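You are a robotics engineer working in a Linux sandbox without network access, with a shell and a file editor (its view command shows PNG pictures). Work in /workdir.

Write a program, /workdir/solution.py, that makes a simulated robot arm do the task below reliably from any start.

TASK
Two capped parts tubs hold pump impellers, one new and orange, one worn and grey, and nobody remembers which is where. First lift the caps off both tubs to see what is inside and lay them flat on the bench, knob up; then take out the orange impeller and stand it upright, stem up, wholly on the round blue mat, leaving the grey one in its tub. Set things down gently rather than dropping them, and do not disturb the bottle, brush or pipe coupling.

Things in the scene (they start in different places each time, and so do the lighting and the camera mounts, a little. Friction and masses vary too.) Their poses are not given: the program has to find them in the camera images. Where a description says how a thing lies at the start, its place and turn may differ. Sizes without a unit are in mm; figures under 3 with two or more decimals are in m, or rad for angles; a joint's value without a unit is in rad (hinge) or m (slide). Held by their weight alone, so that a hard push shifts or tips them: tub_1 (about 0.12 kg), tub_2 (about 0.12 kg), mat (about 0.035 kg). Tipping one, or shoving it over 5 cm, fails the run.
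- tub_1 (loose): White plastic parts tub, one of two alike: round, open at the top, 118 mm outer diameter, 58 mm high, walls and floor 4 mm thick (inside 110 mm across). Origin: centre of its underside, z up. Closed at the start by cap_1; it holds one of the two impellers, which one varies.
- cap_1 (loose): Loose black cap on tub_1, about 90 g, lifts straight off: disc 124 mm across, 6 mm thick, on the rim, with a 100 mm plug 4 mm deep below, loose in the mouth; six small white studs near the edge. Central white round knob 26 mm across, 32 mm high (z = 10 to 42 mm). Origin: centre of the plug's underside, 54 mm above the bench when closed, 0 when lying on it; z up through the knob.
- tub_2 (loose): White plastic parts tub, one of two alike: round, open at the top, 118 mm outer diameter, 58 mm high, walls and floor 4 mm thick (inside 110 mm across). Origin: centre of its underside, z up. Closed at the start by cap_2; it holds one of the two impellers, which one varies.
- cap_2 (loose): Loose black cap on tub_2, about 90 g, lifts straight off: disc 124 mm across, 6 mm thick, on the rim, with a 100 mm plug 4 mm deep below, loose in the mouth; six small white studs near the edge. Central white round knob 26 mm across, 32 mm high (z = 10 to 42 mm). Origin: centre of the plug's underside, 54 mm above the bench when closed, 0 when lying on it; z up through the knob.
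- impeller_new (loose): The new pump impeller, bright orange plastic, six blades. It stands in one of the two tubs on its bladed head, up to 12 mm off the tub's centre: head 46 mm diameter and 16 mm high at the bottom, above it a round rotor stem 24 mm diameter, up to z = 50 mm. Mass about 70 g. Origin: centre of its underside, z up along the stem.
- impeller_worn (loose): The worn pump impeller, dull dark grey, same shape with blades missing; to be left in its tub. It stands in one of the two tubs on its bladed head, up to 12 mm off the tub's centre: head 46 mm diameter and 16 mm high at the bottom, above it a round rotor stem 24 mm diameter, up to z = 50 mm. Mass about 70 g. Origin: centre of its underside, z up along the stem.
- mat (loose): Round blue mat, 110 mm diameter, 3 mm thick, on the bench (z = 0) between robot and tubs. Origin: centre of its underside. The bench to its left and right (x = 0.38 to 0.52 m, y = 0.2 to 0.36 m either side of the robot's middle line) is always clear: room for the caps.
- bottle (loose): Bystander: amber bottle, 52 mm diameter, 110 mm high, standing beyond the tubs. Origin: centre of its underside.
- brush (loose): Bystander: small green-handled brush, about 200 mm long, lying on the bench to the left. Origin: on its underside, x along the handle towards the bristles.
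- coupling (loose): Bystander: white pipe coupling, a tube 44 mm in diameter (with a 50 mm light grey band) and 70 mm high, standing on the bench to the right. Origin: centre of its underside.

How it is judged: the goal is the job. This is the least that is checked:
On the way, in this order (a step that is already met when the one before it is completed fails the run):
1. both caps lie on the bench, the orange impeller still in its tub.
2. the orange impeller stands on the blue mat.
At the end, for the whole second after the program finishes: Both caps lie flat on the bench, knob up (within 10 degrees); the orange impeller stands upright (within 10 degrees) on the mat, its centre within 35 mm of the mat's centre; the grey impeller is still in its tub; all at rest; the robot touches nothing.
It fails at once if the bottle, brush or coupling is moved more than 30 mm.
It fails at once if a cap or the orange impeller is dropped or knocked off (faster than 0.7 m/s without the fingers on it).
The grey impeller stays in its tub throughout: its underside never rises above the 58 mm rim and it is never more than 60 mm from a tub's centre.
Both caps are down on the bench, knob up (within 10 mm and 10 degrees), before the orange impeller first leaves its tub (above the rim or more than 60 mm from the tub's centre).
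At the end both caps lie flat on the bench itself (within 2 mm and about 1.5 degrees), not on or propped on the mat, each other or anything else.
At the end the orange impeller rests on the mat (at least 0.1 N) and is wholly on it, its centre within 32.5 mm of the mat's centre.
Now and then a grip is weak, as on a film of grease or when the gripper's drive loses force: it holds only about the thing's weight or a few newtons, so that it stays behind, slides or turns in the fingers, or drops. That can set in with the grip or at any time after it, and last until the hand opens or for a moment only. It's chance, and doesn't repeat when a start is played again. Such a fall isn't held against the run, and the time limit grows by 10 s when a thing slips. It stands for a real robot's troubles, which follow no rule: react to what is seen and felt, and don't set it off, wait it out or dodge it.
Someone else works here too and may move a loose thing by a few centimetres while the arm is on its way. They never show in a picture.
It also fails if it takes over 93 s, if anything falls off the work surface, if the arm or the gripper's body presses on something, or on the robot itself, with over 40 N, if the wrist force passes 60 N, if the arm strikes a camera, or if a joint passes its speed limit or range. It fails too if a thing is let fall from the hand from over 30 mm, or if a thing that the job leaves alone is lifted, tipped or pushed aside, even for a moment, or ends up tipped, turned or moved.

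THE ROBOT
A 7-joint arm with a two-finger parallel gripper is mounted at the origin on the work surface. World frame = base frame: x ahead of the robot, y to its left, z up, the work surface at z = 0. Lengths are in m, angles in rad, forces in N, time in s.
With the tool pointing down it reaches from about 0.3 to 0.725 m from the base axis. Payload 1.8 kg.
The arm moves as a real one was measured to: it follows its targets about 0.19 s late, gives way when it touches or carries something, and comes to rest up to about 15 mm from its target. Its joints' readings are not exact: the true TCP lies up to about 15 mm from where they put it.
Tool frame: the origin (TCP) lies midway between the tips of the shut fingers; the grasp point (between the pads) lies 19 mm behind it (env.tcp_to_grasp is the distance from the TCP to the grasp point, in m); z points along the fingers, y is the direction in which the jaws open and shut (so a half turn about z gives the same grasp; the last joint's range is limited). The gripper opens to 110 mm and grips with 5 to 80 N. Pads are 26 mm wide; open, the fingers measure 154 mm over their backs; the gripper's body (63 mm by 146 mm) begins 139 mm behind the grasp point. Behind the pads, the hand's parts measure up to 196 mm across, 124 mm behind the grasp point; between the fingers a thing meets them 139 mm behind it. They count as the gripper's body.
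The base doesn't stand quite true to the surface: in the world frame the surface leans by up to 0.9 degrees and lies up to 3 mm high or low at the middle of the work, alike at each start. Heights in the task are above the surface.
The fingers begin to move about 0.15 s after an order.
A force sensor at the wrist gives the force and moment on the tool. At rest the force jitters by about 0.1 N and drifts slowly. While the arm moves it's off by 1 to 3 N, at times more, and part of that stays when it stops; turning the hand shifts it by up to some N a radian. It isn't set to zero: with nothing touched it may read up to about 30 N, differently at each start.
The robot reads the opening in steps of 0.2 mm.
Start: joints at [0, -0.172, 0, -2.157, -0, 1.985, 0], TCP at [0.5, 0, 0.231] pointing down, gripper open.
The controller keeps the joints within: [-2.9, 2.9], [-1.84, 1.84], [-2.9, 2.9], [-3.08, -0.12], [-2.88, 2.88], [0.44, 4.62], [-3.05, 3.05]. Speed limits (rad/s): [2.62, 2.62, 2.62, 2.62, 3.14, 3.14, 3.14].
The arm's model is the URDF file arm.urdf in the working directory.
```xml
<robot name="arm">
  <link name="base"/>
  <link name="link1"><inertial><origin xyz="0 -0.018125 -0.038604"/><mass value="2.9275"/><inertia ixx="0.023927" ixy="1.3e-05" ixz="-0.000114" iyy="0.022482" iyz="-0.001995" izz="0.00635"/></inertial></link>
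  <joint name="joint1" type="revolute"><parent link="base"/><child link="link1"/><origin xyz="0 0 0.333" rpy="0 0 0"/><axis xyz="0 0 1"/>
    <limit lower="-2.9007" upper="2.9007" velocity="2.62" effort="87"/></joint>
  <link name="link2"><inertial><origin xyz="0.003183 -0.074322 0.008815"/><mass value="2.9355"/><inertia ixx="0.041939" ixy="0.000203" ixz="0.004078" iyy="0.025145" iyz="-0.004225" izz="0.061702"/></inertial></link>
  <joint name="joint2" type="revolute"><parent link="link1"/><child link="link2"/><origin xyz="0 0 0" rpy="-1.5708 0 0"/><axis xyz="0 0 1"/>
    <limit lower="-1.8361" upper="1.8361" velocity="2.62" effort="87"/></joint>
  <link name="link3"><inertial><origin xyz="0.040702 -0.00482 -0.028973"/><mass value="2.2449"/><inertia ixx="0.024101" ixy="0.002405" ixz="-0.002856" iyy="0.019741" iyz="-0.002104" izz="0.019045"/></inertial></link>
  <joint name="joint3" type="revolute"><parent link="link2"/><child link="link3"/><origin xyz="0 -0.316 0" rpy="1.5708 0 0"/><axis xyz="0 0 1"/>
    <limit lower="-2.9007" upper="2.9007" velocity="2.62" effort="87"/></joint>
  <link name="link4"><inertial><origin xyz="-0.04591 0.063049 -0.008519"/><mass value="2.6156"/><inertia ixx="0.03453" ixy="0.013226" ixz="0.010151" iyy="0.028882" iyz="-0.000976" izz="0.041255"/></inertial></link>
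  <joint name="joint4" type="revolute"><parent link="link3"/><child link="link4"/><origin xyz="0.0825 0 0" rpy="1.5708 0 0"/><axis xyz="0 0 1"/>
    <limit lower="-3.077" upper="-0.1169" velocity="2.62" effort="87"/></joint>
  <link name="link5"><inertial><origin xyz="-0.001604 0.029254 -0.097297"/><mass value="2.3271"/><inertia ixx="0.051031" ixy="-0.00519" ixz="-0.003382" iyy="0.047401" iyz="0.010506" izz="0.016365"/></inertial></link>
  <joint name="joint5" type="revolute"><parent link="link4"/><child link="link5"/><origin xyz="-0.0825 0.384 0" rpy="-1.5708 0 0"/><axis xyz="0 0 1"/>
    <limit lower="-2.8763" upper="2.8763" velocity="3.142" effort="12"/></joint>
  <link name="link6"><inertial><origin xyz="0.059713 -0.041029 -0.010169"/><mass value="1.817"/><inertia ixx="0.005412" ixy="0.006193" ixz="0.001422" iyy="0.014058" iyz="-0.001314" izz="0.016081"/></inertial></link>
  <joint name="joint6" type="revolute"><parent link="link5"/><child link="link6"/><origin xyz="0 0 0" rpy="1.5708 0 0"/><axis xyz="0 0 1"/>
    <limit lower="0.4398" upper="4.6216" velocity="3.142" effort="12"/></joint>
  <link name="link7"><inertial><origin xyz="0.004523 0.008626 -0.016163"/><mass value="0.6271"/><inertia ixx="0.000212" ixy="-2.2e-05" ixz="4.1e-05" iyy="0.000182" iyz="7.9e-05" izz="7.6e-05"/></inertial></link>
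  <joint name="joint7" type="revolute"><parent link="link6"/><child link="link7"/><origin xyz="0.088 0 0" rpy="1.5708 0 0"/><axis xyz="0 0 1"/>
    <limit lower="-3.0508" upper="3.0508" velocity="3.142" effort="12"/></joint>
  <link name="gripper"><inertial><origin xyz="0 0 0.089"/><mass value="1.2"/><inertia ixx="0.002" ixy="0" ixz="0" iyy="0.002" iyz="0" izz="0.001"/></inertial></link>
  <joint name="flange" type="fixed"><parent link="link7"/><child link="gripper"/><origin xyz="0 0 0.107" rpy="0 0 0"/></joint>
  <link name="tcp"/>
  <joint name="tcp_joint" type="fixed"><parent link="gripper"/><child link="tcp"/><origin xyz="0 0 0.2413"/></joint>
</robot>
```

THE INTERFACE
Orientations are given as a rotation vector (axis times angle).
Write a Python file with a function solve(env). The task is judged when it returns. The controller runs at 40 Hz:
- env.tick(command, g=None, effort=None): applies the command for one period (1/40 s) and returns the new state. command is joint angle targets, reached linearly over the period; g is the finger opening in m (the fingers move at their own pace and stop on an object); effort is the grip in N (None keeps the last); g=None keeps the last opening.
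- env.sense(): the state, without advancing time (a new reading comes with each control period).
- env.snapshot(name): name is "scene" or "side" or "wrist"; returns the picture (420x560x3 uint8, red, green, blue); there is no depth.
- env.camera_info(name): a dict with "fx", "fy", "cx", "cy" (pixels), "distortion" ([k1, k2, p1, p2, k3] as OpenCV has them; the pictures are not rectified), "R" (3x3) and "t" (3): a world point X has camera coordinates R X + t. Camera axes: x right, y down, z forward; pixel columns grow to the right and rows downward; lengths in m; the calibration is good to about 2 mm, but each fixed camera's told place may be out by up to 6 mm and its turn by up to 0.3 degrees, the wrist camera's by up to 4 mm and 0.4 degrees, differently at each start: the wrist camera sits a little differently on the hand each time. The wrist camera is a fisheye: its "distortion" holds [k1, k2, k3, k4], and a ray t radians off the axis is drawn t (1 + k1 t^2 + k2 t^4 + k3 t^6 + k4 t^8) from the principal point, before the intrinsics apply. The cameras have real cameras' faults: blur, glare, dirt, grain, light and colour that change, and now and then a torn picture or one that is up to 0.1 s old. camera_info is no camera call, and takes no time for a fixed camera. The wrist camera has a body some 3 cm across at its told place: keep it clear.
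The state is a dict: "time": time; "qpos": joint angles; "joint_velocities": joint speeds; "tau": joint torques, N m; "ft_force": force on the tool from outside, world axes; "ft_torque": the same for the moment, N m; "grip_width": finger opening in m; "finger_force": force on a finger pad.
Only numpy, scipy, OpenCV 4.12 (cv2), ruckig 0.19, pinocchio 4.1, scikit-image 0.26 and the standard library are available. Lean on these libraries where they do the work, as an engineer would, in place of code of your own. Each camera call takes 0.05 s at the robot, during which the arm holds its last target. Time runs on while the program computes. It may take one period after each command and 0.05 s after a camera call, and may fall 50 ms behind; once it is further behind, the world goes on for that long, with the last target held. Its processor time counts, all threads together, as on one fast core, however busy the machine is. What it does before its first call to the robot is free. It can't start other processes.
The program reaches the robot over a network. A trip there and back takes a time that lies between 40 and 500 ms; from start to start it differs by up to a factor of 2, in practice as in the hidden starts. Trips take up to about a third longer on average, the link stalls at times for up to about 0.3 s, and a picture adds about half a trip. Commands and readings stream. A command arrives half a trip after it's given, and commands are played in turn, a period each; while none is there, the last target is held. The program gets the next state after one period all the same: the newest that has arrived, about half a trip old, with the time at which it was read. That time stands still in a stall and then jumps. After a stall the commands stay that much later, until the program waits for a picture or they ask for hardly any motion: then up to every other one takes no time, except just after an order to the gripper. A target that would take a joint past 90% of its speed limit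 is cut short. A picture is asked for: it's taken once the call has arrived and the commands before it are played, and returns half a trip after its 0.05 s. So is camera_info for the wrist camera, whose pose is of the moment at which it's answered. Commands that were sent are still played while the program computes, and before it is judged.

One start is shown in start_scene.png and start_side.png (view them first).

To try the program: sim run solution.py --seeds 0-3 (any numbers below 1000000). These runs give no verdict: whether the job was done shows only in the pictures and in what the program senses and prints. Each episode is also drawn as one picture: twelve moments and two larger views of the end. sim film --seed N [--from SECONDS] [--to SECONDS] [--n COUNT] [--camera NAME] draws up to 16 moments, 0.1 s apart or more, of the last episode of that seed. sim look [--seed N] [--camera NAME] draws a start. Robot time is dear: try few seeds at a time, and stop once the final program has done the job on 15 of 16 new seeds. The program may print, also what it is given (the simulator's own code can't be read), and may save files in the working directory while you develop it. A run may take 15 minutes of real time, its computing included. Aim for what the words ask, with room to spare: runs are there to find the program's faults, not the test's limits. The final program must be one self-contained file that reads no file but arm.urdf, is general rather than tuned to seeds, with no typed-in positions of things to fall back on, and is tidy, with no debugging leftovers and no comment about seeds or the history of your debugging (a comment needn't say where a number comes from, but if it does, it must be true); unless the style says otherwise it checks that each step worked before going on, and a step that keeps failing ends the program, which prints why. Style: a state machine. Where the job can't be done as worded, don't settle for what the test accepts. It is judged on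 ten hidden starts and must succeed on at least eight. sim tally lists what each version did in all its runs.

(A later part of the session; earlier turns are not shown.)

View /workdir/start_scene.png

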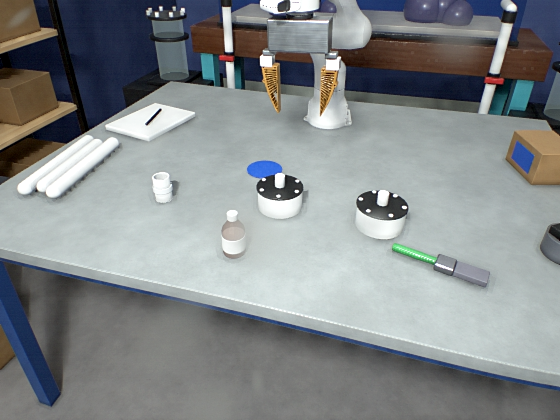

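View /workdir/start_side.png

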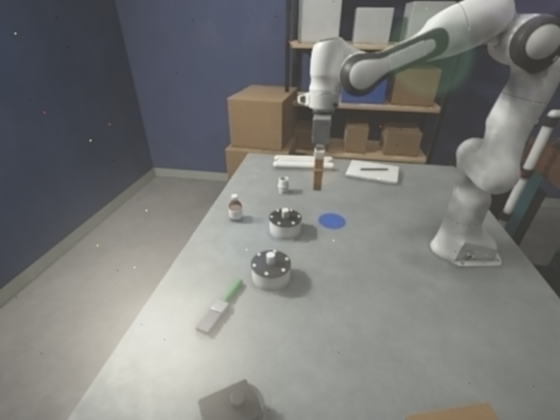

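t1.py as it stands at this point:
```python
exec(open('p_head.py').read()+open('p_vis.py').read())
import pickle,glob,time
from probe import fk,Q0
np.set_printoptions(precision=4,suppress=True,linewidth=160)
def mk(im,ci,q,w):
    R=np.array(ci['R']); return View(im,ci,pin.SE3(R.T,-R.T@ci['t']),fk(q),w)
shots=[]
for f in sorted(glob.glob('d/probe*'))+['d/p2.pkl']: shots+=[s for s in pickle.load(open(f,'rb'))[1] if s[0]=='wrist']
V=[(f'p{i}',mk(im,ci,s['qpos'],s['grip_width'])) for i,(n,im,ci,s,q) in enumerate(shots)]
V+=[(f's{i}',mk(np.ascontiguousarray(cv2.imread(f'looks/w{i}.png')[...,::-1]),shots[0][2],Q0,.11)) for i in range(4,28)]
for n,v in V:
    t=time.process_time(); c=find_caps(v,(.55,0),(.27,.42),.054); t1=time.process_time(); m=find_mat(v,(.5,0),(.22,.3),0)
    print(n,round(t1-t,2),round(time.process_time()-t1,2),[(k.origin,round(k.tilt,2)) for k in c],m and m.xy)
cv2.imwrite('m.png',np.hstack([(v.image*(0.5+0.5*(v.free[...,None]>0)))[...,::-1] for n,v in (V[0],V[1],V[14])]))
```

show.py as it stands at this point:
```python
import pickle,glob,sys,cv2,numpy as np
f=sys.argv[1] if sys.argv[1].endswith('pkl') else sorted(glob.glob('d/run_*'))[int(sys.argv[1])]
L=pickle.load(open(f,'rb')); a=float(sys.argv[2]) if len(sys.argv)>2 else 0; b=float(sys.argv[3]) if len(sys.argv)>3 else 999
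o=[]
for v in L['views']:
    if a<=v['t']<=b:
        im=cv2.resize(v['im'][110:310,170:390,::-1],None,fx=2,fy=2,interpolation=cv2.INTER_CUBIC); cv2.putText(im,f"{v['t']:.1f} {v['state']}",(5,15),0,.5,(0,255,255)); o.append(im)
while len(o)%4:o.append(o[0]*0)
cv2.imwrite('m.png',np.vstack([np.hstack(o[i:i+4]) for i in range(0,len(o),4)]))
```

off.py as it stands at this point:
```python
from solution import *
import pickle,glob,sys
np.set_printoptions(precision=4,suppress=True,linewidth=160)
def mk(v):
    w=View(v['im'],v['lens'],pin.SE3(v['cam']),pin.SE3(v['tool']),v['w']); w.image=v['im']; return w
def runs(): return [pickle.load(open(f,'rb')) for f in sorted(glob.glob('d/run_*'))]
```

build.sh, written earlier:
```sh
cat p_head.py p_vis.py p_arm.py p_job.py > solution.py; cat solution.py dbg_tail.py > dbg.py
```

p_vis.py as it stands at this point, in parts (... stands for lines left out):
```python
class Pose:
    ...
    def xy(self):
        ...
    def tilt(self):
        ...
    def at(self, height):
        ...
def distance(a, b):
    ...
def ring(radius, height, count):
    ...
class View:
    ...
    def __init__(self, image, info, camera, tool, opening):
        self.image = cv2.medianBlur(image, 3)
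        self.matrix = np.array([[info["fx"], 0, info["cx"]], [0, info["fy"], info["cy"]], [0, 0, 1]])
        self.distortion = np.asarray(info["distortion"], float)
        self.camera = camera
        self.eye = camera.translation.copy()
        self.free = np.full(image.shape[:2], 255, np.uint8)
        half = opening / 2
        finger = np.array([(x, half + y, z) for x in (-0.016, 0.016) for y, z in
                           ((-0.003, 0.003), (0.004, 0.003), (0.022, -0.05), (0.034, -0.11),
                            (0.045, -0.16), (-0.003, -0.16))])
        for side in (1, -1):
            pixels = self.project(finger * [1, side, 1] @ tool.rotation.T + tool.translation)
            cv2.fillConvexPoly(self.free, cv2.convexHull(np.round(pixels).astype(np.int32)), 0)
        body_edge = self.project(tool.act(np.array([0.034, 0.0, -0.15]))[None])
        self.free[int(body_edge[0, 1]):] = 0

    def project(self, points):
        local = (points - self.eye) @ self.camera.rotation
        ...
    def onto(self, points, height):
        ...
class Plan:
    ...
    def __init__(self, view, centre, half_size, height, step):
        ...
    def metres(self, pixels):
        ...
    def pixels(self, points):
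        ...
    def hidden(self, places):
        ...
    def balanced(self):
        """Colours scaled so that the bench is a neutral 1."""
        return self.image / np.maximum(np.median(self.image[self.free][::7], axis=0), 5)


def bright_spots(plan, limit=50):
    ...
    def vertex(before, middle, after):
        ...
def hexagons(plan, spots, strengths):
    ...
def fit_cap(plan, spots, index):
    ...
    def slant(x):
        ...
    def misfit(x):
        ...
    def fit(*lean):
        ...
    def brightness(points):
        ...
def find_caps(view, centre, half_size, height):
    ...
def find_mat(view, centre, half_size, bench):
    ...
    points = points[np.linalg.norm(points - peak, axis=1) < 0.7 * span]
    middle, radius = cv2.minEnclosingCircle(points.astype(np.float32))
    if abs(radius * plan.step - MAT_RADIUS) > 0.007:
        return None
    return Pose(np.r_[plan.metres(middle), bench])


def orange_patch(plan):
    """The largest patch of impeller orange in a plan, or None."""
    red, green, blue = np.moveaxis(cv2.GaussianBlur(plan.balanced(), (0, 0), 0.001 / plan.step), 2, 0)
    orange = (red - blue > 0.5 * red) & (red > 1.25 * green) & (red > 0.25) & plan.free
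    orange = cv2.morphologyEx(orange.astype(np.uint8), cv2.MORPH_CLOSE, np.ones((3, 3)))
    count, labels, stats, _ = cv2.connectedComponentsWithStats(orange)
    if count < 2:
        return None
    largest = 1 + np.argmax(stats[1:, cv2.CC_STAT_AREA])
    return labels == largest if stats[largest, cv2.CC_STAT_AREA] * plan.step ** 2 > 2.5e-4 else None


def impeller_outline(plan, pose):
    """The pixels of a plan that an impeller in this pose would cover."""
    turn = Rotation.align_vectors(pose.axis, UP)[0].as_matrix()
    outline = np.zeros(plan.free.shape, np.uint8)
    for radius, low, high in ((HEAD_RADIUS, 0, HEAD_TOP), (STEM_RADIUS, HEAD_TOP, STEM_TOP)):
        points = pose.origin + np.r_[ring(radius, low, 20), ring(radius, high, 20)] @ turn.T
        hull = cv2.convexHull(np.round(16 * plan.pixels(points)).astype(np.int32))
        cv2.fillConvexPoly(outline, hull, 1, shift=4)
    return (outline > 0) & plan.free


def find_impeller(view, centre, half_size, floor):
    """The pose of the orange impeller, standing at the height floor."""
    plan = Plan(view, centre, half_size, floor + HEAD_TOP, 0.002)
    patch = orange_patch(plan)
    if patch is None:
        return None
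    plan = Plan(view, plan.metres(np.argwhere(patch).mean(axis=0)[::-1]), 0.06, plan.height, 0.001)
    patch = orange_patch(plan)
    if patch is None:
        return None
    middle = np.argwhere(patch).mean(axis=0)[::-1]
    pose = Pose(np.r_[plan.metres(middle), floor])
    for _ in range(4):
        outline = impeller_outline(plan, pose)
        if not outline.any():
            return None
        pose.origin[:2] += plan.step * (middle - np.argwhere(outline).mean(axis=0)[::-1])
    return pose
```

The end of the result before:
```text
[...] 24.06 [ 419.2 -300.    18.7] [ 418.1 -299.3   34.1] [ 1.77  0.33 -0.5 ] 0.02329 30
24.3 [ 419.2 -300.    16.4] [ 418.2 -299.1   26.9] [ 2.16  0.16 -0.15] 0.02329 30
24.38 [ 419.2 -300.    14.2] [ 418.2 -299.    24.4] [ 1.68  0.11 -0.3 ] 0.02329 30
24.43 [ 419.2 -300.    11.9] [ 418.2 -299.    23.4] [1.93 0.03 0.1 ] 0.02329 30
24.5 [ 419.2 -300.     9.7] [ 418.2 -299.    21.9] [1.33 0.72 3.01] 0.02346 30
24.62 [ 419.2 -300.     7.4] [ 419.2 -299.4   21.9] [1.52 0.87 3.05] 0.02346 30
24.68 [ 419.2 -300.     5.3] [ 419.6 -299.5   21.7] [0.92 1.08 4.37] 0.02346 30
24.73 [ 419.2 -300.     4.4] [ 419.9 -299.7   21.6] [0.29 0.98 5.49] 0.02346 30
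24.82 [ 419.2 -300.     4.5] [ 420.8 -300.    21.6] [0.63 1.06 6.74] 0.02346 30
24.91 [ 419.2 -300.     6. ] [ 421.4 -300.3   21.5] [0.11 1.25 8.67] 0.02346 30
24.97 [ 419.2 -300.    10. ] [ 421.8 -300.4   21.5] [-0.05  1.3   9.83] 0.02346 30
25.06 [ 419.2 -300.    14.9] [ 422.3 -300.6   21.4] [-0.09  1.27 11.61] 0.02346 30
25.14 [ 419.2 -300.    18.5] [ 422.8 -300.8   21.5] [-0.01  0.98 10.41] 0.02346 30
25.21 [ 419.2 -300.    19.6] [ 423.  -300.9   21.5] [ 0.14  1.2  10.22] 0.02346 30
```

```bash
cd /workdir; python3 - <<'E'
s=open('p_vis.py').read()
a=s.index("def orange_patch"); b=s.index("def impeller_outline"); c=s.index("def find_impeller")
s=s[:a]+'''def orange_patches(plan):
    """The patches of orange in a plan that are big enough to be the impeller, largest first."""
    red, green, blue = np.moveaxis(cv2.GaussianBlur(plan.balanced(), (0, 0), 0.001 / plan.step), 2, 0)
    orange = (red - blue > 0.2 * red + 0.02) & (red > 1.08 * green) & plan.free
    orange = binary_fill_holes(cv2.morphologyEx(orange.astype(np.uint8), cv2.MORPH_OPEN, np.ones((3, 3))))
    _, labels, stats, _ = cv2.connectedComponentsWithStats(orange.astype(np.uint8))
    areas = stats[1:, cv2.CC_STAT_AREA] * plan.step ** 2
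    return [labels == i + 1 for i in np.argsort(-areas)[:3] if areas[i] > 5e-4]


def centroid(mask):
    return np.argwhere(mask).mean(axis=0)[::-1]


'''+s[b:c]+'''def fit_impeller(plan, patch, height, axis):
    """Slide an impeller's outline onto a patch; returns their overlap (0 to 1) and its pose."""
    pose = Pose(np.r_[plan.metres(centroid(patch)), height], axis)
    for _ in range(4):
        outline = impeller_outline(plan, pose)
        if not outline.any():
            return 0.0, pose
        pose.origin[:2] += plan.step * (centroid(patch) - centroid(outline))
    return (outline & patch).sum() / (outline | patch).sum(), pose


def find_impeller(view, centre, half_size, floor):
    """The pose of the orange impeller, which rests at the height floor."""
    wide = Plan(view, centre, half_size, floor + HEAD_TOP, 0.002)
    fits = []
    for rough in orange_patches(wide):
        plan = Plan(view, wide.metres(centroid(rough)), 0.06, wide.height, 0.001)
        plan.white = wide.white
        for patch in orange_patches(plan)[:1]:
            fits.append(fit_impeller(plan, patch, floor, UP))
    overlap, pose = max(fits, key=lambda fit: fit[0], default=(0, None))
    return pose if overlap > 0.7 else None
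'''
s=s.replace('''        return self.image / np.maximum(np.median(self.image[self.free][::7], axis=0), 5)''','''        return self.image / self.view.white''').replace("        plan.white = wide.white\n","")
s=s.replace('''        self.free[int(body_edge[0, 1]):] = 0
''','''        self.free[int(body_edge[0, 1]):] = 0
        middle = np.s_[130:260:3, 170:390:3]
        self.white = np.maximum(np.median(self.image[middle][self.free[middle] > 0], axis=0), 5).astype(np.float32)
''')
open('p_vis.py','w').write(s)
E
sed -i 's/^from scipy.optimize.*/from scipy.ndimage import binary_fill_holes\nfrom scipy.optimize import least_squares/' p_head.py; sh build.sh; python3 t1.py | awk '{print $1,$(NF-1),$NF}' | tr '\n' ';'; sim run dbg.py --seeds 0-3
```

```text
p0 0.4792 -0.1504];p1 0.4793 -0.1502];p2 0.4808 -0.1515];p3 0.4752 -0.1463];p4 0.4719 -0.1422];p5 0.473 -0.139];p6 0.5193 -0.0231];p7 0.5191 -0.0229];p8 0.5209 -0.0221];p9 -0.021 ];p10 0.5108 -0.0205];p11 0.511 -0.015];p12 0.522 -0.0248];p13 0.0)] None;p14 0.0)] None;p15 0.533 -0.022];p16 0.04)] None;p17 0.537 -0.039];s4 [0.5739 0.0837];s5 [0.4396 0.1301];s6 0.4353 -0.0581];s7 [0.4234 0.1551];s8 [0.4287 0.0561];s9 0.4943 -0.0911];s10 0.4315 -0.0208];s11 [0.4223 0.0282];s12 [0.5001 0.1572];s13 [0.4849 0.1497];s14 0.5539 -0.1077];s15 [0.4356 0.1483];s16 0.4435 -0.1325];s17 0.471 -0.0599];s18 [0.495 0.052];s19 [0.447 0.049];s20 0.4247 -0.0675];s21 0.5612 -0.1199];s22 -0.127 ];s23 0.4221 -0.0915];s24 0.5225 -0.0707];s25 -0.162 ];s26 0.4396 -0.0364];s27 [0.5543 0.0243];seed 0: ran (51.21 s, 0.11 s of it while the program computed)
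  peaks (forces smoothed over 0.04 s; joint_speed as a share of its limit): {'wrist_N': 11.8, 'joint_speed': 0.44}
  printed:
          2.3 sight approach True [0.5616 0.2409 0.0486] tilt 0.00 tcp [0.5576 0.2354 0.1357] err [-1.9 -0.8  0.7  1.7  1.7  1.3]
          3.5 sight close_in True [0.5611 0.2413 0.0489] tilt 0.00 tcp [0.56   0.2403 0.1068] err [-1.6 -0.6  0.1  2.   3.4  1.5]
          5.1 sight close_in True [0.5601 0.2428 0.0499] tilt 0.00 tcp [0.5597 0.2406 0.0682] err [-1.3 -0.7  1.3  1.3  3.6  0.6]
          5.8 lift w 0.0233 ff 29.9 push [-0.3 -0.1  1.8] tcp [0.5605 0.2402 0.0684] goal None
          10.8 release w 0.0233 ff 30.0 push [-0.9 -0.2  4.8] tcp [0.4109 0.3094 0.0131] goal [ 0.41        0.31       -0.00407083]
          13.0 sight verify True [ 0.4143  0.3046 -0.0069] tilt 0.00 tcp [0.4102 0.3092 0.1353] err [ 0.2 -0.8  0.3 -2.1 -2.  -1.9]
     13.0 s  the left cap is in place, 463 mm from the mat's centre
          15.6 sight approach True [ 0.6807 -0.1786  0.0548] tilt 0.00 tcp [ 0.6904 -0.1835  0.1358] err [-1.3  0.2  0.8 -2.5 -0.9 -1.4]
          16.8 sight close_in True [ 0.681  -0.1778  0.0553] tilt 0.00 tcp [ 0.6808 -0.1788  0.1132] err [ 0.1 -0.2  0.4  0.3  0.7 -0. ]
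          18.4 sight close_in True [ 0.6814 -0.1766  0.0562] tilt 0.00 tcp [ 0.6799 -0.1775  0.0747] err [-1.1  0.2  1.5 -1.1  1.6  1.7]
          19.1 lift w 0.0235 ff 29.8 push [-0.1 -0.   0.4] tcp [ 0.6807 -0.1779  0.0754] goal [ 0.41        0.31       -0.00407083]
          25.4 release w 0.0240 ff 15.3 push [-1.1  1.6 11.4] tcp [ 0.4261 -0.2995  0.0184] goal [ 0.42       -0.3         0.00221986]
          28.4 sight verify True [ 0.4163 -0.3218  0.0005] tilt 0.00 tcp [ 0.4214 -0.2992  0.1345] err [ 1.4  0.8 -0.5  1.9 -3.   1.8]
     28.4 s  the right cap is in place, 185 mm from the mat's centre
     33.2 s  the orange impeller is in the tub at [0.56  0.243]
          35.4 sight approach True [ 5.646e-01  2.403e-01 -1.000e-04] tilt 0.00 tcp [0.5619 0.2344 0.1343] err [-0.6 -0.9 -0.7 -1.2 -0.4 -0.8]
          37.5 sight close_in True [ 5.596e-01  2.376e-01 -1.000e-04] tilt 0.00 tcp [0.5634 0.2397 0.0669] err [-1.2 -0.7  1.   0.1  2.5 -0.4]
          39.9 sight close_in True [ 5.585e-01  2.397e-01 -1.000e-04] tilt 0.00 tcp [0.5584 0.2371 0.0255] err [-1.1 -0.5  1.6  1.9  3.3  1.1]
          40.4 lift w 0.0202 ff 30.0 push [-0.4  0.   1.2] tcp [0.5587 0.2371 0.0256] goal [ 0.42       -0.3         0.00221986]
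          47.4 release w 0.0204 ff 30.0 push [-1.2  0.6  6.7] tcp [ 0.4788 -0.1431  0.0291] goal [ 0.47650448 -0.14329147  0.00521986]
          49.8 sight verify True [ 0.4798 -0.1483  0.0062] tilt 0.00 tcp [ 0.4774 -0.1421  0.1354] err [ 0.9  1.2  0.4  3.4 -2.3  2.2]
     49.8 s  the orange impeller is in place, 5 mm from the mat's centre
     49.8 s  done: both caps lie on the bench and the orange impeller stands on the mat
    d/run_1799214373640416852.pkl
seed 1: ran (49.98 s, 0.16 s of it while the program computed)
  peaks (forces smoothed over 0.04 s; joint_speed as a share of its limit): {'wrist_N': 11.58, 'joint_speed': 0.48}
  printed:
          2.8 sight approach True [0.6823 0.1717 0.0513] tilt 0.00 tcp [0.6801 0.1698 0.1357] err [-1.7  0.1  0.7  3.9  0.1  1.8]
          4.2 sight close_in True [0.6821 0.1723 0.0525] tilt 0.00 tcp [0.6806 0.1716 0.1096] err [-1.7 -0.1  0.2  3.3  3.3  1.8]
          6.2 sight close_in True [0.6815 0.1735 0.0531] tilt 0.00 tcp [0.6806 0.1721 0.0713] err [-1.4 -0.2  0.8  3.1  2.9  1.7]
          6.9 lift w 0.0233 ff 29.9 push [-0.2 -0.   0.5] tcp [0.6812 0.1721 0.0718] goal None
          12.9 release w 0.0233 ff 30.0 push [-2.6 -0.9 10. ] tcp [0.4303 0.2896 0.0149] goal [ 0.43        0.29       -0.00087085]
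          15.4 sight verify True [ 0.4343  0.2884 -0.0031] tilt 0.00 tcp [0.4298 0.2893 0.1353] err [-0.2 -0.7  0.3 -0.9 -1.5 -1.3]
     15.4 s  the left cap is in place, 324 mm from the mat's centre
          18.0 sight approach True [ 0.6763 -0.0736  0.0552] tilt 0.00 tcp [ 0.6821 -0.0757  0.1357] err [-1.2 -0.1  0.7 -2.2 -1.6 -1.5]
          19.4 sight close_in True [ 0.6765 -0.0723  0.0553] tilt 0.00 tcp [ 0.6756 -0.0745  0.1133] err [-0.7 -0.9  0.1 -1.9  2.  -0.8]
          21.5 sight close_in True [ 0.6763 -0.0708  0.0565] tilt 0.00 tcp [ 0.6755 -0.0729  0.0742] err [-1.  -0.6  0.8 -2.2  1.3  1.1]
          22.3 lift w 0.0233 ff 29.9 push [0.  0.4 0.1] tcp [ 0.6762 -0.073   0.0748] goal [ 0.43        0.29       -0.00087085]
          28.1 release w 0.0233 ff 30.0 push [-1.9  1.2 10.2] tcp [ 0.4329 -0.2904  0.0223] goal [ 0.43       -0.29        0.00250511]
          30.7 sight verify True [ 0.4303 -0.2919  0.0027] tilt 0.00 tcp [ 0.4308 -0.2888  0.1353] err [ 0.8  1.2  0.3  2.  -3.3  1.7]
     30.7 s  the right cap is in place, 281 mm from the mat's centre
     32.9 s  the orange impeller is in the tub at [ 0.676 -0.071]
          34.1 sight approach True [ 0.6734 -0.0749  0.0065] tilt 0.00 tcp [ 0.6724 -0.0742  0.1351] err [-0.4  1.   0.1  3.   0.9 -2.3]
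          35.7 sight close_in True [ 0.6718 -0.0723  0.0065] tilt 0.00 tcp [ 0.6725 -0.0744  0.0732] err [-0.9  0.5  0.7  0.9  1.1 -2.1]
          38.3 sight close_in True [ 0.6709 -0.0697  0.0065] tilt 0.00 tcp [ 0.6708 -0.072   0.0316] err [-1.1  0.3  1.1  0.8  1.6  0.9]
          39.2 lift w 0.0213 ff 29.9 push [0.  0.  0.1] tcp [ 0.6712 -0.0724  0.0319] goal [ 0.43       -0.29        0.00250511]
          45.9 release w 0.0201 ff 30.1 push [-2.1  0.3  8.7] tcp [ 0.52   -0.0175  0.0314] goal [ 0.51866463 -0.01815598  0.00550511]
          48.5 sight verify True [ 0.5238 -0.0195  0.0065] tilt 0.00 tcp [ 0.5187 -0.0173  0.1354] err [ 0.1  0.8  0.4  3.5 -1.2  1.6]
     48.5 s  the orange impeller is in place, 5 mm from the mat's centre
     48.5 s  done: both caps lie on the bench and the orange impeller stands on the mat
    d/run_1799214363249817490.pkl
seed 2: ran (48.33 s, 0.12 s of it while the program computed)
  peaks (forces smoothed over 0.04 s; joint_speed as a share of its limit): {'wrist_N': 9.39, 'joint_speed': 0.41}; upsets: ['mat was moved 19 mm at 15.2 s']
  printed:
          2.6 sight approach True [ 0.6265 -0.2168  0.055 ] tilt 0.00 tcp [ 0.6345 -0.2251  0.1358] err [-0.9  0.5  0.8 -2.6 -1.4 -0.7]
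          3.9 sight close_in True [ 0.6273 -0.216   0.0567] tilt 0.00 tcp [ 0.6258 -0.2162  0.1133] err [-0.6  0.6  0.3  1.1  1.2  2.2]
          5.8 sight close_in True [ 0.6273 -0.2144  0.0563] tilt 0.00 tcp [ 0.6263 -0.2157  0.0763] err [-1.   0.2  1.5 -1.2  2.   2.7]
          6.5 lift w 0.0233 ff 29.9 push [-0.5  0.4  1.2] tcp [ 0.627  -0.2158  0.0767] goal None
          11.9 release w 0.0233 ff 29.9 push [-1.5  0.8  7.9] tcp [ 0.4323 -0.2903  0.0226] goal [ 0.43       -0.29        0.00229663]
          14.4 sight verify True [ 0.4307 -0.2959  0.0017] tilt 0.00 tcp [ 0.4309 -0.2888  0.1353] err [ 0.9  1.2  0.3  2.2 -3.6  1.9]
     14.4 s  the right cap is in place, 246 mm from the mat's centre
          16.8 sight approach True [0.6423 0.0852 0.0506] tilt 0.00 tcp [0.643  0.0828 0.1355] err [-1.3  0.4  0.5  3.4 -1.3  1.9]
          18.1 sight close_in True [0.6421 0.0862 0.0509] tilt 0.00 tcp [0.6412 0.0852 0.1088] err [-1.2  0.   0.2  3.2  2.6  1.5]
          20.0 sight close_in True [0.6418 0.0876 0.0517] tilt 0.00 tcp [0.641  0.0864 0.0707] err [-1.1  0.2  1.8  3.4  2.4  0.9]
          20.7 lift w 0.0235 ff 29.9 push [-0.5 -0.1  2. ] tcp [0.6414 0.0859 0.0708] goal [ 0.43       -0.29        0.00229663]
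          26.3 release w 0.0233 ff 30.0 push [-1.9 -0.7  8.4] tcp [0.4303 0.2897 0.0135] goal [ 0.43        0.29       -0.00229454]
          28.8 sight verify True [ 0.4343  0.2841 -0.0064] tilt 0.00 tcp [0.43   0.2892 0.1353] err [-0.  -0.8  0.3 -1.6 -1.9 -1.9]
     28.8 s  the left cap is in place, 360 mm from the mat's centre
     32.9 s  the orange impeller is in the tub at [ 0.627 -0.214]
          33.6 sight approach True [ 0.6279 -0.2128  0.0063] tilt 0.00 tcp [ 0.6269 -0.2127  0.1357] err [-1.   0.2  0.7 -1.9 -1.7  0.8]
          35.0 sight close_in True [ 0.628  -0.2096  0.0063] tilt 0.00 tcp [ 0.6272 -0.2127  0.0727] err [-0.7  0.1  0.4 -2.3  1.7 -1.7]
          37.4 sight close_in True [ 0.628  -0.2067  0.0063] tilt 0.00 tcp [ 0.6271 -0.2094  0.0315] err [-0.9  0.2  1.2 -1.8  2.1  0.1]
          38.0 lift w 0.0214 ff 29.9 push [-0.  -0.   0.3] tcp [ 0.6277 -0.2095  0.0318] goal [ 0.43        0.29       -0.00229454]
          44.3 release w 0.0214 ff 29.9 push [-1.8  0.4  7. ] tcp [ 0.5018 -0.0593  0.0277] goal [ 0.50123846 -0.05936753  0.00529663]
          46.8 sight verify True [ 0.5049 -0.0662  0.0063] tilt 0.00 tcp [ 0.5014 -0.0586  0.1353] err [ 0.1  0.8  0.3  2.5 -1.7  1. ]
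     46.8 s  the orange impeller is in place, 8 mm from the mat's centre
     46.8 s  done: both caps lie on the bench and the orange impeller stands on the mat
    d/run_1799214360908478115.pkl
seed 3: ran (44.93 s, 0.13 s of it while the program computed)
  peaks (forces smoothed over 0.04 s; joint_speed as a share of its limit): {'wrist_N': 9.06, 'joint_speed': 0.47}; upsets: ['mat was moved 25 mm at 1.2 s']
  printed:
          2.2 sight approach True [ 0.5837 -0.17    0.0565] tilt 0.00 tcp [ 0.5893 -0.176   0.1359] err [-1.1  0.7  0.9 -1.5  0.2 -1. ]
          3.4 sight close_in True [ 0.5843 -0.1694  0.0571] tilt 0.00 tcp [ 0.5832 -0.1704  0.1145] err [-0.6 -0.4  0.  -0.5  2.1  3.1]
          5.1 sight close_in True [ 0.5851 -0.168   0.0587] tilt 0.00 tcp [ 0.5835 -0.1692  0.0761] err [-0.7  0.1  0.9 -1.7  1.8  0.2]
          5.7 lift w 0.0233 ff 29.9 push [-0.6  0.3  2.1] tcp [ 0.5839 -0.1693  0.0763] goal None
          11.1 release w 0.0233 ff 29.9 push [-1.   0.6  4.8] tcp [ 0.4313 -0.2902  0.0235] goal [ 0.43       -0.29        0.00466523]
          13.4 sight verify True [ 0.4296 -0.2941  0.0039] tilt 0.00 tcp [ 0.4307 -0.2888  0.1354] err [ 0.7  1.2  0.4  1.8 -3.4  2.3]
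     13.4 s  the right cap is in place, 194 mm from the mat's centre
          15.6 sight approach True [ 0.7073 -0.0184  0.0546] tilt 0.00 tcp [ 0.7125 -0.0183  0.1357] err [-1.5  0.9  0.7  3.6 -1.1  2.3]
          16.8 sight close_in True [ 0.7074 -0.0175  0.0558] tilt 0.00 tcp [ 0.7065 -0.0181  0.1125] err [-0.8  0.2 -0.1  3.3  2.   1.8]
          18.4 sight close_in True [ 0.7071 -0.0164  0.0552] tilt 0.00 tcp [ 0.7061 -0.0171  0.0747] err [-1.3  0.4  0.9  2.5  1.9  1.9]
          19.1 lift w 0.0233 ff 29.8 push [-0.2 -0.1  0.4] tcp [ 0.7065 -0.0172  0.0752] goal [ 0.43       -0.29        0.00466523]
          25.1 release w 0.0233 ff 29.9 push [-1.1 -0.2  3.9] tcp [0.4303 0.2898 0.016 ] goal [0.43       0.29       0.00122442]
          27.3 sight verify True [ 0.4346  0.2858 -0.0044] tilt 0.00 tcp [0.4299 0.2891 0.1353] err [-0.1 -0.9  0.3 -1.6 -2.  -2. ]
     27.3 s  the left cap is in place, 389 mm from the mat's centre
     29.4 s  the orange impeller is in the tub at [ 0.707 -0.016]
          30.3 sight approach True [ 0.7131 -0.0165  0.0052] tilt 0.00 tcp [ 0.7122 -0.0169  0.1358] err [-1.4 -0.2  0.8 -2.2 -1.4 -1.7]
          31.8 sight close_in True [ 0.7122 -0.014   0.0052] tilt 0.00 tcp [ 0.7122 -0.0169  0.0715] err [-0.9 -0.4  0.2 -1.4  1.3 -2. ]
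          34.0 sight close_in True [ 0.7126 -0.0117  0.0052] tilt 0.00 tcp [ 0.7108 -0.0144  0.0305] err [-1.3 -0.4  1.2 -0.9  2.   1.1]
          34.6 lift w 0.0213 ff 29.9 push [ 0.1  0.1 -0. ] tcp [ 0.7113 -0.0145  0.0307] goal [0.43       0.29       0.00122442]
          41.3 release w 0.0213 ff 29.9 push [-1.   0.1  4.2] tcp [ 0.446  -0.0981  0.03  ] goal [ 0.44559491 -0.0980704   0.00766523]
          43.5 sight verify True [ 0.4477 -0.103   0.0087] tilt 0.00 tcp [ 0.4459 -0.0972  0.1349] err [ 0.3  0.9 -0.1  2.5 -1.7  1.9]
     43.5 s  the orange impeller is in place, 5 mm from the mat's centre
     43.5 s  done: both caps lie on the bench and the orange impeller stands on the mat
    d/run_1799214356988660002.pkl
seed 0 drawn, picture: /workdir/pics/film_8_0.png
seed 1 drawn, picture: /workdir/pics/film_8_1.png
seed 2 drawn, picture: /workdir/pics/film_8_2.png
seed 3 drawn, picture: /workdir/pics/film_8_3.png
4 run
[ WARN:0@3.626] global loadsave.cpp:1063 imwrite_ Unsupported depth image for selected encoder is fallbacked to CV_8U.
```

View /workdir/pics/film_8_0.png

```bash
cd /workdir; sim tally; python3 show.py d/run_1799214373640416852.pkl 24; cat > t5.py <<'E'
from off import *
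np.set_printoptions(precision=1,linewidth=220)
L=pickle.load(open(sys.argv[1],'rb'))
for c,m,s,o in L['ticks'][::2]:
  if float(sys.argv[2])<s['time']<float(sys.argv[3]): print(round(s['time'],2),(c[:3]*1000),(m[:3]*1000),s['ft_force']-L['ticks'][0][2]['ft_force'],round(s['grip_width']*1000,1),round(s['finger_force']),o)
E
python3 t5.py d/run_1799214373640416852.pkl 22.5 27.5
```

View /workdir/m.png

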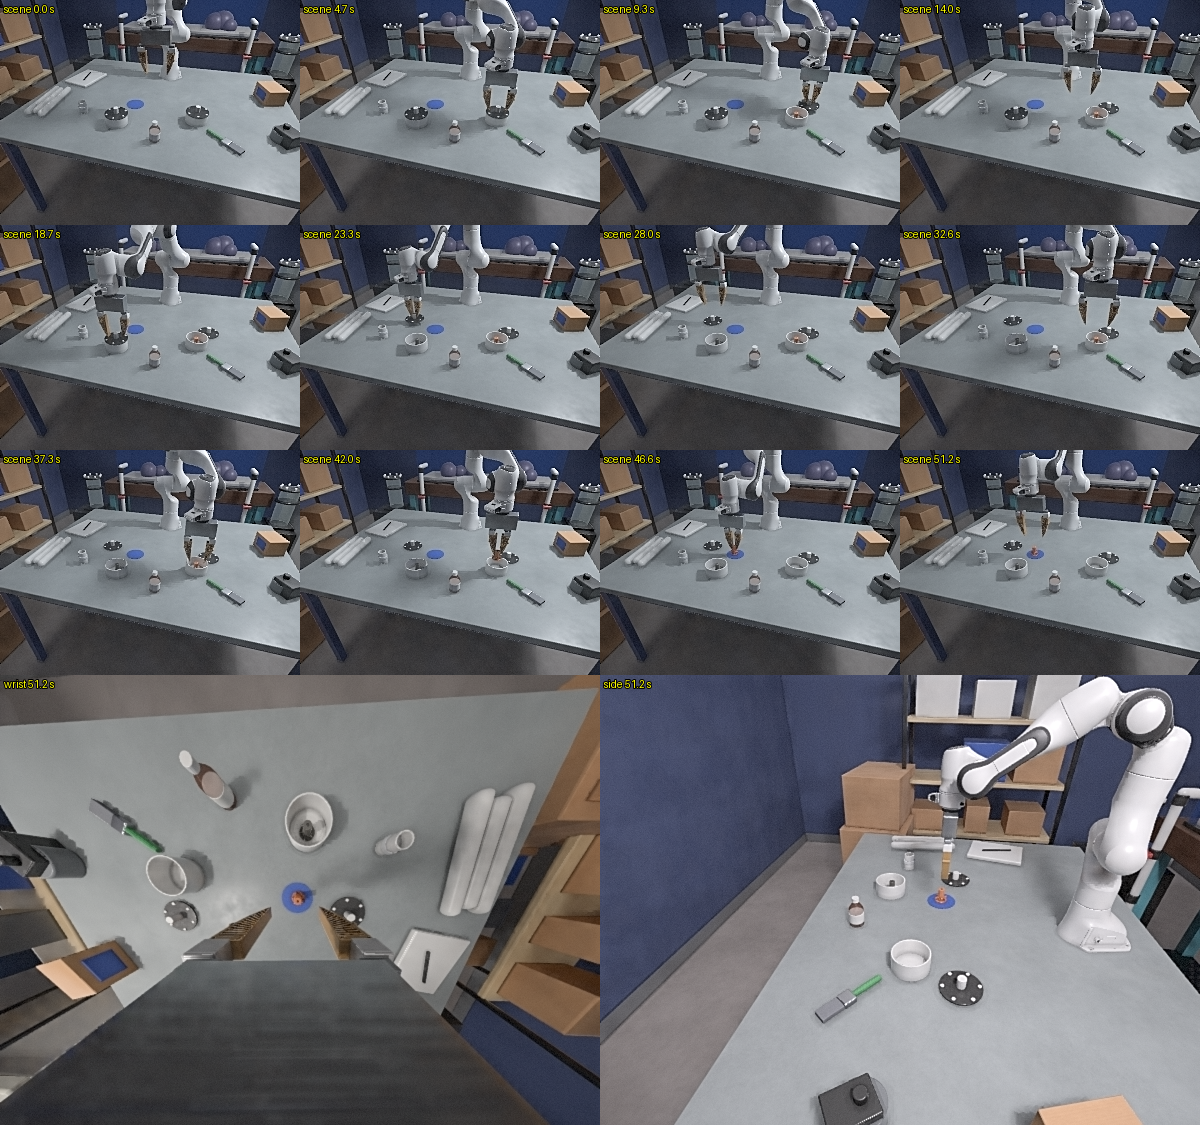

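```text
version 1, probe.py: 2 runs, on seeds 0-1; peak wrist force 1 N, highest fall 0 mm, largest shift of a thing to be left alone 0 mm
version 2, probe2.py: 1 runs, on seeds 1; peak wrist force 1 N, highest fall 0 mm, largest shift of a thing to be left alone 0 mm
version 3, dbg.py: 1 runs, on seeds 0; peak wrist force 11 N, highest fall 0 mm, largest shift of a thing to be left alone 0 mm
version 4, dbg.py: 4 runs, on seeds 0-3; peak wrist force 12 N, highest fall 0 mm, largest shift of a thing to be left alone 0 mm
The program as it stands hasn't run.
22.51 [ 419.2 -300.    71.9] [ 416.8 -298.1  105.8] [-0.3  0.5 -0.5] 23.3 15 0.0
22.56 [ 419.2 -300.    65.9] [ 416.5 -298.2  102.7] [-0.1  0.1 -0.3] 23.3 15 0.0
22.61 [ 419.2 -300.    59.9] [ 416.7 -298.4   99.2] [-1.  0.  0.] 23.3 15 0.0
22.66 [ 419.2 -300.    54.1] [ 417.1 -298.7   95.3] [-0.3  0.2 -0.4] 23.3 15 0.0
22.72 [ 419.2 -300.    49.2] [ 417.5 -298.9   90.4] [-0.   0.  -0.4] 23.3 15 0.0
22.76 [ 419.2 -300.    45.8] [ 417.7 -298.9   86.6] [-0.4  0.1  0. ] 23.3 15 0.0
22.82 [ 419.2 -300.    44. ] [ 417.9 -298.9   80.8] [ 0.5  0.7 -0.9] 23.3 15 0.0
22.87 [ 419.2 -300.    43.4] [ 417.9 -298.8   75.5] [ 0.8  1.1 -0.8] 23.3 15 0.0
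22.9 [ 419.2 -300.    43.4] [ 417.8 -298.8   71.7] [-0.2  0.7 -0.5] 23.3 15 0.0
22.96 [ 419.2 -300.    43.4] [ 417.7 -298.6   64.9] [-1.   0.7 -1.3] 23.3 15 0.0
22.99 [ 419.2 -300.    43.4] [ 417.7 -298.6   60.8] [-1.2  0.7 -1.3] 23.3 15 0.0
23.06 [ 419.2 -300.    43.4] [ 417.6 -298.5   53. ] [-0.7 -0.1 -0.8] 23.3 15 0.0
23.12 [ 419.2 -300.    43.4] [ 417.6 -298.5   47.3] [-0.4  0.6 -2. ] 23.3 15 0.0
23.15 [ 419.2 -300.    43.4] [ 417.6 -298.5   45.1] [-0.2  0.6 -2.2] 23.3 15 0.0
23.19 [ 419.2 -300.    43.4] [ 417.7 -298.7   43.4] [-0.6  0.2 -2.2] 23.3 15 0.0
23.26 [ 419.2 -300.    43.4] [ 418.  -298.9   42.6] [-0.1  0.1 -1.1] 23.3 15 0.0
23.31 [ 419.2 -300.    43.4] [ 418.2 -299.    42.7] [-0.1  0.3 -0.7] 23.3 15 0.0
23.36 [ 419.2 -300.    43.4] [ 418.2 -299.    42.7] [ 0.   0.3 -0.8] 23.3 15 0.0
23.41 [ 419.2 -300.    43. ] [ 418.2 -299.    42.7] [-0.2  0.3 -0.8] 23.3 15 0.0
23.45 [ 419.2 -300.    41.9] [ 418.2 -299.    42.7] [-0.1  0.3 -0.8] 23.3 15 0.0
23.49 [ 419.2 -300.    40.4] [ 418.2 -299.    42.7] [ 0.1  0.4 -0.8] 23.3 15 0.0
23.55 [ 419.2 -300.    38.9] [ 418.2 -299.    42.7] [-0.   0.3 -0.7] 23.3 15 0.0
23.59 [ 419.2 -300.    37.4] [ 418.2 -299.    42.7] [ 0.1  0.3 -0.7] 23.3 15 0.0
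23.64 [ 419.2 -300.    35.9] [ 418.2 -299.    42.7] [-0.1  0.2 -0.8] 23.3 15 0.0
23.7 [ 419.2 -300.    34.4] [ 418.2 -299.    42.7] [ 0.   0.2 -0.6] 23.3 15 0.0
23.76 [ 419.2 -300.    32.9] [ 418.2 -299.    42.4] [ 0.   0.4 -0.1] 23.3 15 0.0
23.81 [ 419.2 -300.    31.4] [ 418.1 -299.1   41.4] [ 0.4  0.3 -0.6] 23.3 15 0.0
23.85 [ 419.2 -300.    29.9] [ 418.1 -299.1   40.3] [ 0.2  0.5 -0.7] 23.3 15 0.0
23.9 [ 419.2 -300.    28.4] [ 418.1 -299.2   38.8] [ 0.2  0.4 -0.9] 23.3 15 0.0
23.94 [ 419.2 -300.    26.9] [ 418.1 -299.2   37.6] [ 0.6  0.1 -0.7] 23.3 15 0.0
24.01 [ 419.2 -300.    25.4] [ 418.  -299.3   35.6] [-0.3  0.2 -0.8] 23.3 15 0.0
24.06 [ 419.2 -300.    23.9] [ 418.1 -299.3   34.1] [-0.2  0.3 -1.3] 23.3 15 0.0
24.06 [ 419.2 -300.    22.4] [ 418.1 -299.3   34.1] [-0.2  0.3 -1.3] 23.3 15 0.0
24.06 [ 419.2 -300.    20.9] [ 418.1 -299.3   34.1] [-0.2  0.3 -1.3] 23.3 15 0.0
24.06 [ 419.2 -300.    19.4] [ 418.1 -299.3   34.1] [-0.2  0.3 -1.3] 23.3 15 0.0
24.06 [ 419.2 -300.    17.9] [ 418.1 -299.3   34.1] [-0.2  0.3 -1.3] 23.3 15 0.0
24.3 [ 419.2 -300.    16.4] [ 418.2 -299.1   26.9] [ 0.2  0.1 -0.9] 23.3 15 0.0
24.37 [ 419.2 -300.    14.9] [ 418.2 -299.    24.9] [-0.3  0.3 -0.8] 23.3 15 0.0
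24.38 [ 419.2 -300.    13.4] [ 418.2 -299.    24.4] [-0.3  0.1 -1.2] 23.3 15 0.0
24.43 [ 419.2 -300.    11.9] [ 418.2 -299.    23.4] [-0.1  0.3  0.2] 23.3 15 0.0
24.5 [ 419.2 -300.    10.4] [ 418.5 -299.    22.3] [-0.4  0.4  0.9] 23.5 15 0.0
24.5 [ 419.2 -300.     8.9] [ 418.5 -299.    22.3] [-0.4  0.4  0.9] 23.5 15 0.0
24.62 [ 419.2 -300.     7.4] [ 419.3 -299.2   21.9] [-0.2  0.9  1.6] 23.5 15 0.0
24.66 [ 419.2 -300.     5.9] [ 419.7 -299.2   21.6] [-0.4  1.   2. ] 23.5 15 0.0
24.7 [ 419.2 -300.     4.4] [ 420.  -299.2   21.2] [-0.6  0.6  1.8] 23.5 15 0.0
24.73 [ 419.2 -300.     2.9] [ 420.2 -299.3   20.9] [-0.9  0.7  1.9] 23.5 15 0.0
24.81 [ 419.2 -300.     1.4] [ 420.6 -299.3   19.6] [-1.2  1.2  4.8] 23.6 16 0.0
24.85 [ 419.2 -300.     0. ] [ 420.9 -299.3   19.2] [-1.1  1.1  6.2] 23.6 16 0.0
24.91 [ 419.2 -300.    -0.7] [ 421.2 -299.3   19.1] [-1.5  1.1  6.1] 23.8 16 0.0
24.96 [ 419.2 -300.    -0.9] [ 421.5 -299.4   19.1] [-1.4  1.4  6.9] 23.8 15 0.0
24.99 [ 419.2 -300.    -0.8] [ 421.7 -299.5   19. ] [-1.5  1.   7.3] 23.8 16 0.0
25.06 [ 419.2 -300.    -0.1] [ 422.2 -299.5   18.8] [-1.2  1.4  8.5] 23.8 16 0.0
25.12 [ 419.2 -300.     1.9] [ 422.8 -299.5   18.6] [-1.5  1.4  9.4] 24.0 16 0.0
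25.17 [ 419.2 -300.     5. ] [ 423.4 -299.5   18.5] [-1.4  1.6 10.3] 24.0 16 0.0
25.21 [ 419.2 -300.     8.6] [ 423.9 -299.5   18.4] [-1.2  1.7 11.3] 24.0 16 0.0
25.26 [ 419.2 -300.    12.1] [ 424.7 -299.5   18.2] [-1.3  1.5 11.8] 24.0 16 0.0
25.29 [ 419.2 -300.    15. ] [ 425.2 -299.5   18.2] [-1.2  1.8 11.8] 24.1 16 0.0
25.37 [ 419.2 -300.    16.5] [ 426.  -299.5   18.4] [-1.3  1.8 10.8] 24.1 15 0.0
25.41 [ 419.2 -300.    17. ] [ 426.1 -299.5   18.4] [-1.2  1.9 10.4] 24.0 15 0.0
25.43 [ 419.2 -300.    17.1] [ 426.1 -299.5   18.4] [-1.1  1.8 10.7] 24.0 15 0.0
25.51 [ 419.2 -300.    17.1] [ 426.2 -299.5   18.5] [-0.8  1.6  9.3] 24.0 15 0.0
25.56 [ 419.2 -300.    17.1] [ 426.4 -299.5   19.1] [-0.1  0.9  4.3] 24.0 14 0.0
25.59 [ 419.2 -300.    17.1] [ 426.3 -299.5   19.8] [0.8 0.  1.5] 23.8 14 0.0
25.63 [ 419.2 -300.    17.1] [ 425.9 -299.6   20.5] [ 0.3 -0.2  0.8] 23.6 15 0.0
25.7 [ 419.2 -300.    17.1] [ 424.4 -299.5   20.9] [-0.2 -0.   1. ] 23.5 15 0.0
25.77 [ 419.2 -300.    17.1] [ 423.1 -299.3   20.6] [0.3 0.2 1.4] 23.5 15 0.0
25.78 [ 419.2 -300.    17.1] [ 422.9 -299.3   20.5] [0.2 0.4 1.2] 23.5 15 0.0
25.78 [ 419.2 -300.    17.1] [ 422.9 -299.3   20.5] [0.2 0.4 1.2] 23.5 15 0.0
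25.78 [ 419.2 -300.    17.1] [ 422.9 -299.3   20.5] [0.2 0.4 1.2] 23.5 15 0.0
25.78 [ 419.2 -300.    17.1] [ 422.9 -299.3   20.5] [0.2 0.4 1.2] 23.5 15 0.0
26.0 [ 419.2 -300.    17.1] [ 422.5 -299.2   20.4] [0.5 0.3 1.2] 23.5 15 0.0
26.07 [ 419.2 -300.    17.1] [ 422.5 -299.2   20.4] [0.4 0.2 1.4] 23.5 15 0.06
26.11 [ 419.2 -300.    17.1] [ 422.5 -299.2   20.4] [0.5 0.2 1.4] 23.5 15 0.06
26.15 [ 419.2 -300.    17.1] [ 422.5 -299.2   20.4] [0.3 0.2 1.3] 23.5 15 0.06
26.21 [ 419.2 -300.    17.1] [ 422.5 -299.2   20.4] [0.4 0.2 1.3] 23.5 15 0.06
26.26 [ 419.2 -300.    17.1] [ 422.5 -299.2   20.4] [0.4 0.3 1.3] 23.5 15 0.06
26.31 [ 419.2 -300.    17.1] [ 422.5 -299.2   20.4] [0.4 0.1 1.2] 23.5 15 0.06
26.32 [ 419.2 -300.    17.1] [ 422.5 -299.2   20.4] [0.3 0.2 1.3] 23.5 15 0.06
26.41 [ 419.2 -300.    17.1] [ 422.4 -299.1   20.4] [0.2 1.  1.1] 30.4 1 0.06
26.46 [ 419.2 -300.    17.1] [ 422.2 -299.    20.3] [-0.3  0.8  2. ] 46.1 1 0.06
26.49 [ 419.2 -300.    17.1] [ 422.2 -299.    20.3] [0.1 0.8 2.7] 53.0 1 0.06
26.56 [ 419.2 -300.    17.1] [ 422.2 -299.    20.3] [0.1 1.1 2.6] 58.3 1 0.06
26.58 [ 419.2 -300.    17.2] [ 422.2 -299.    20.3] [-0.2  0.9  2.7] 59.0 1 0.06
26.66 [ 419.2 -300.    17.9] [ 422.2 -299.    20.3] [-0.   1.   2.8] 59.8 1 0.06
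26.71 [ 419.2 -300.    19.9] [ 422.2 -299.    20.3] [0.1 1.  2.5] 59.8 1 0.06
26.75 [ 419.2 -300.    23.7] [ 422.2 -299.    20.3] [-0.1  0.9  2.6] 60.0 1 0.06
26.82 [ 419.2 -300.    29.5] [ 422.2 -299.    20.3] [0.  0.8 2.6] 60.0 1 0.06
26.86 [ 419.2 -300.    37.3] [ 422.2 -299.    20.3] [-0.1  1.   2.6] 60.0 1 0.06
26.89 [ 419.2 -300.    47. ] [ 422.3 -299.    20.4] [-0.   1.   1.7] 60.0 1 0.06
26.92 [ 419.2 -300.    58.3] [ 422.3 -299.    20.7] [0.1 0.8 0.7] 60.0 1 0.06
26.92 [ 419.2 -300.    70.5] [ 422.3 -299.    20.7] [0.1 0.8 0.7] 60.0 1 0.06
26.92 [ 419.2 -300.    83. ] [ 422.3 -299.    20.7] [0.1 0.8 0.7] 60.0 1 0.06
26.92 [ 419.2 -300.    95.1] [ 422.3 -299.    20.7] [0.1 0.8 0.7] 60.0 1 0.06
27.17 [ 419.2 -300.   106.2] [ 422.1 -299.7   44.8] [-0.5 -0.5 -0.1] 60.0 0 0.06
27.21 [ 419.2 -300.   115.8] [ 422.8 -300.    52.1] [-0.4 -0.4  0.8] 60.0 0 0.06
27.26 [ 419.2 -300.   123.3] [ 423.6 -300.2   59.8] [0.7 0.1 0.8] 60.0 0 0.11
27.31 [ 419.3 -300.   128.9] [ 423.8 -300.2   66. ] [ 0.7  0.3 -0.5] 60.0 0 0.11
27.32 [ 419.5 -300.   132.5] [ 423.7 -300.1   67.9] [ 0.6  0.8 -0.1] 60.0 0 0.11
27.39 [ 419.7 -300.   134.3] [ 422.2 -299.5   75.5] [-0.6  0.3 -1.3] 60.0 0 0.11
27.45 [ 419.9 -300.   134.9] [ 420.8 -299.    83.3] [-0.2  0.3 -0.2] 60.0 0 0.11
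```

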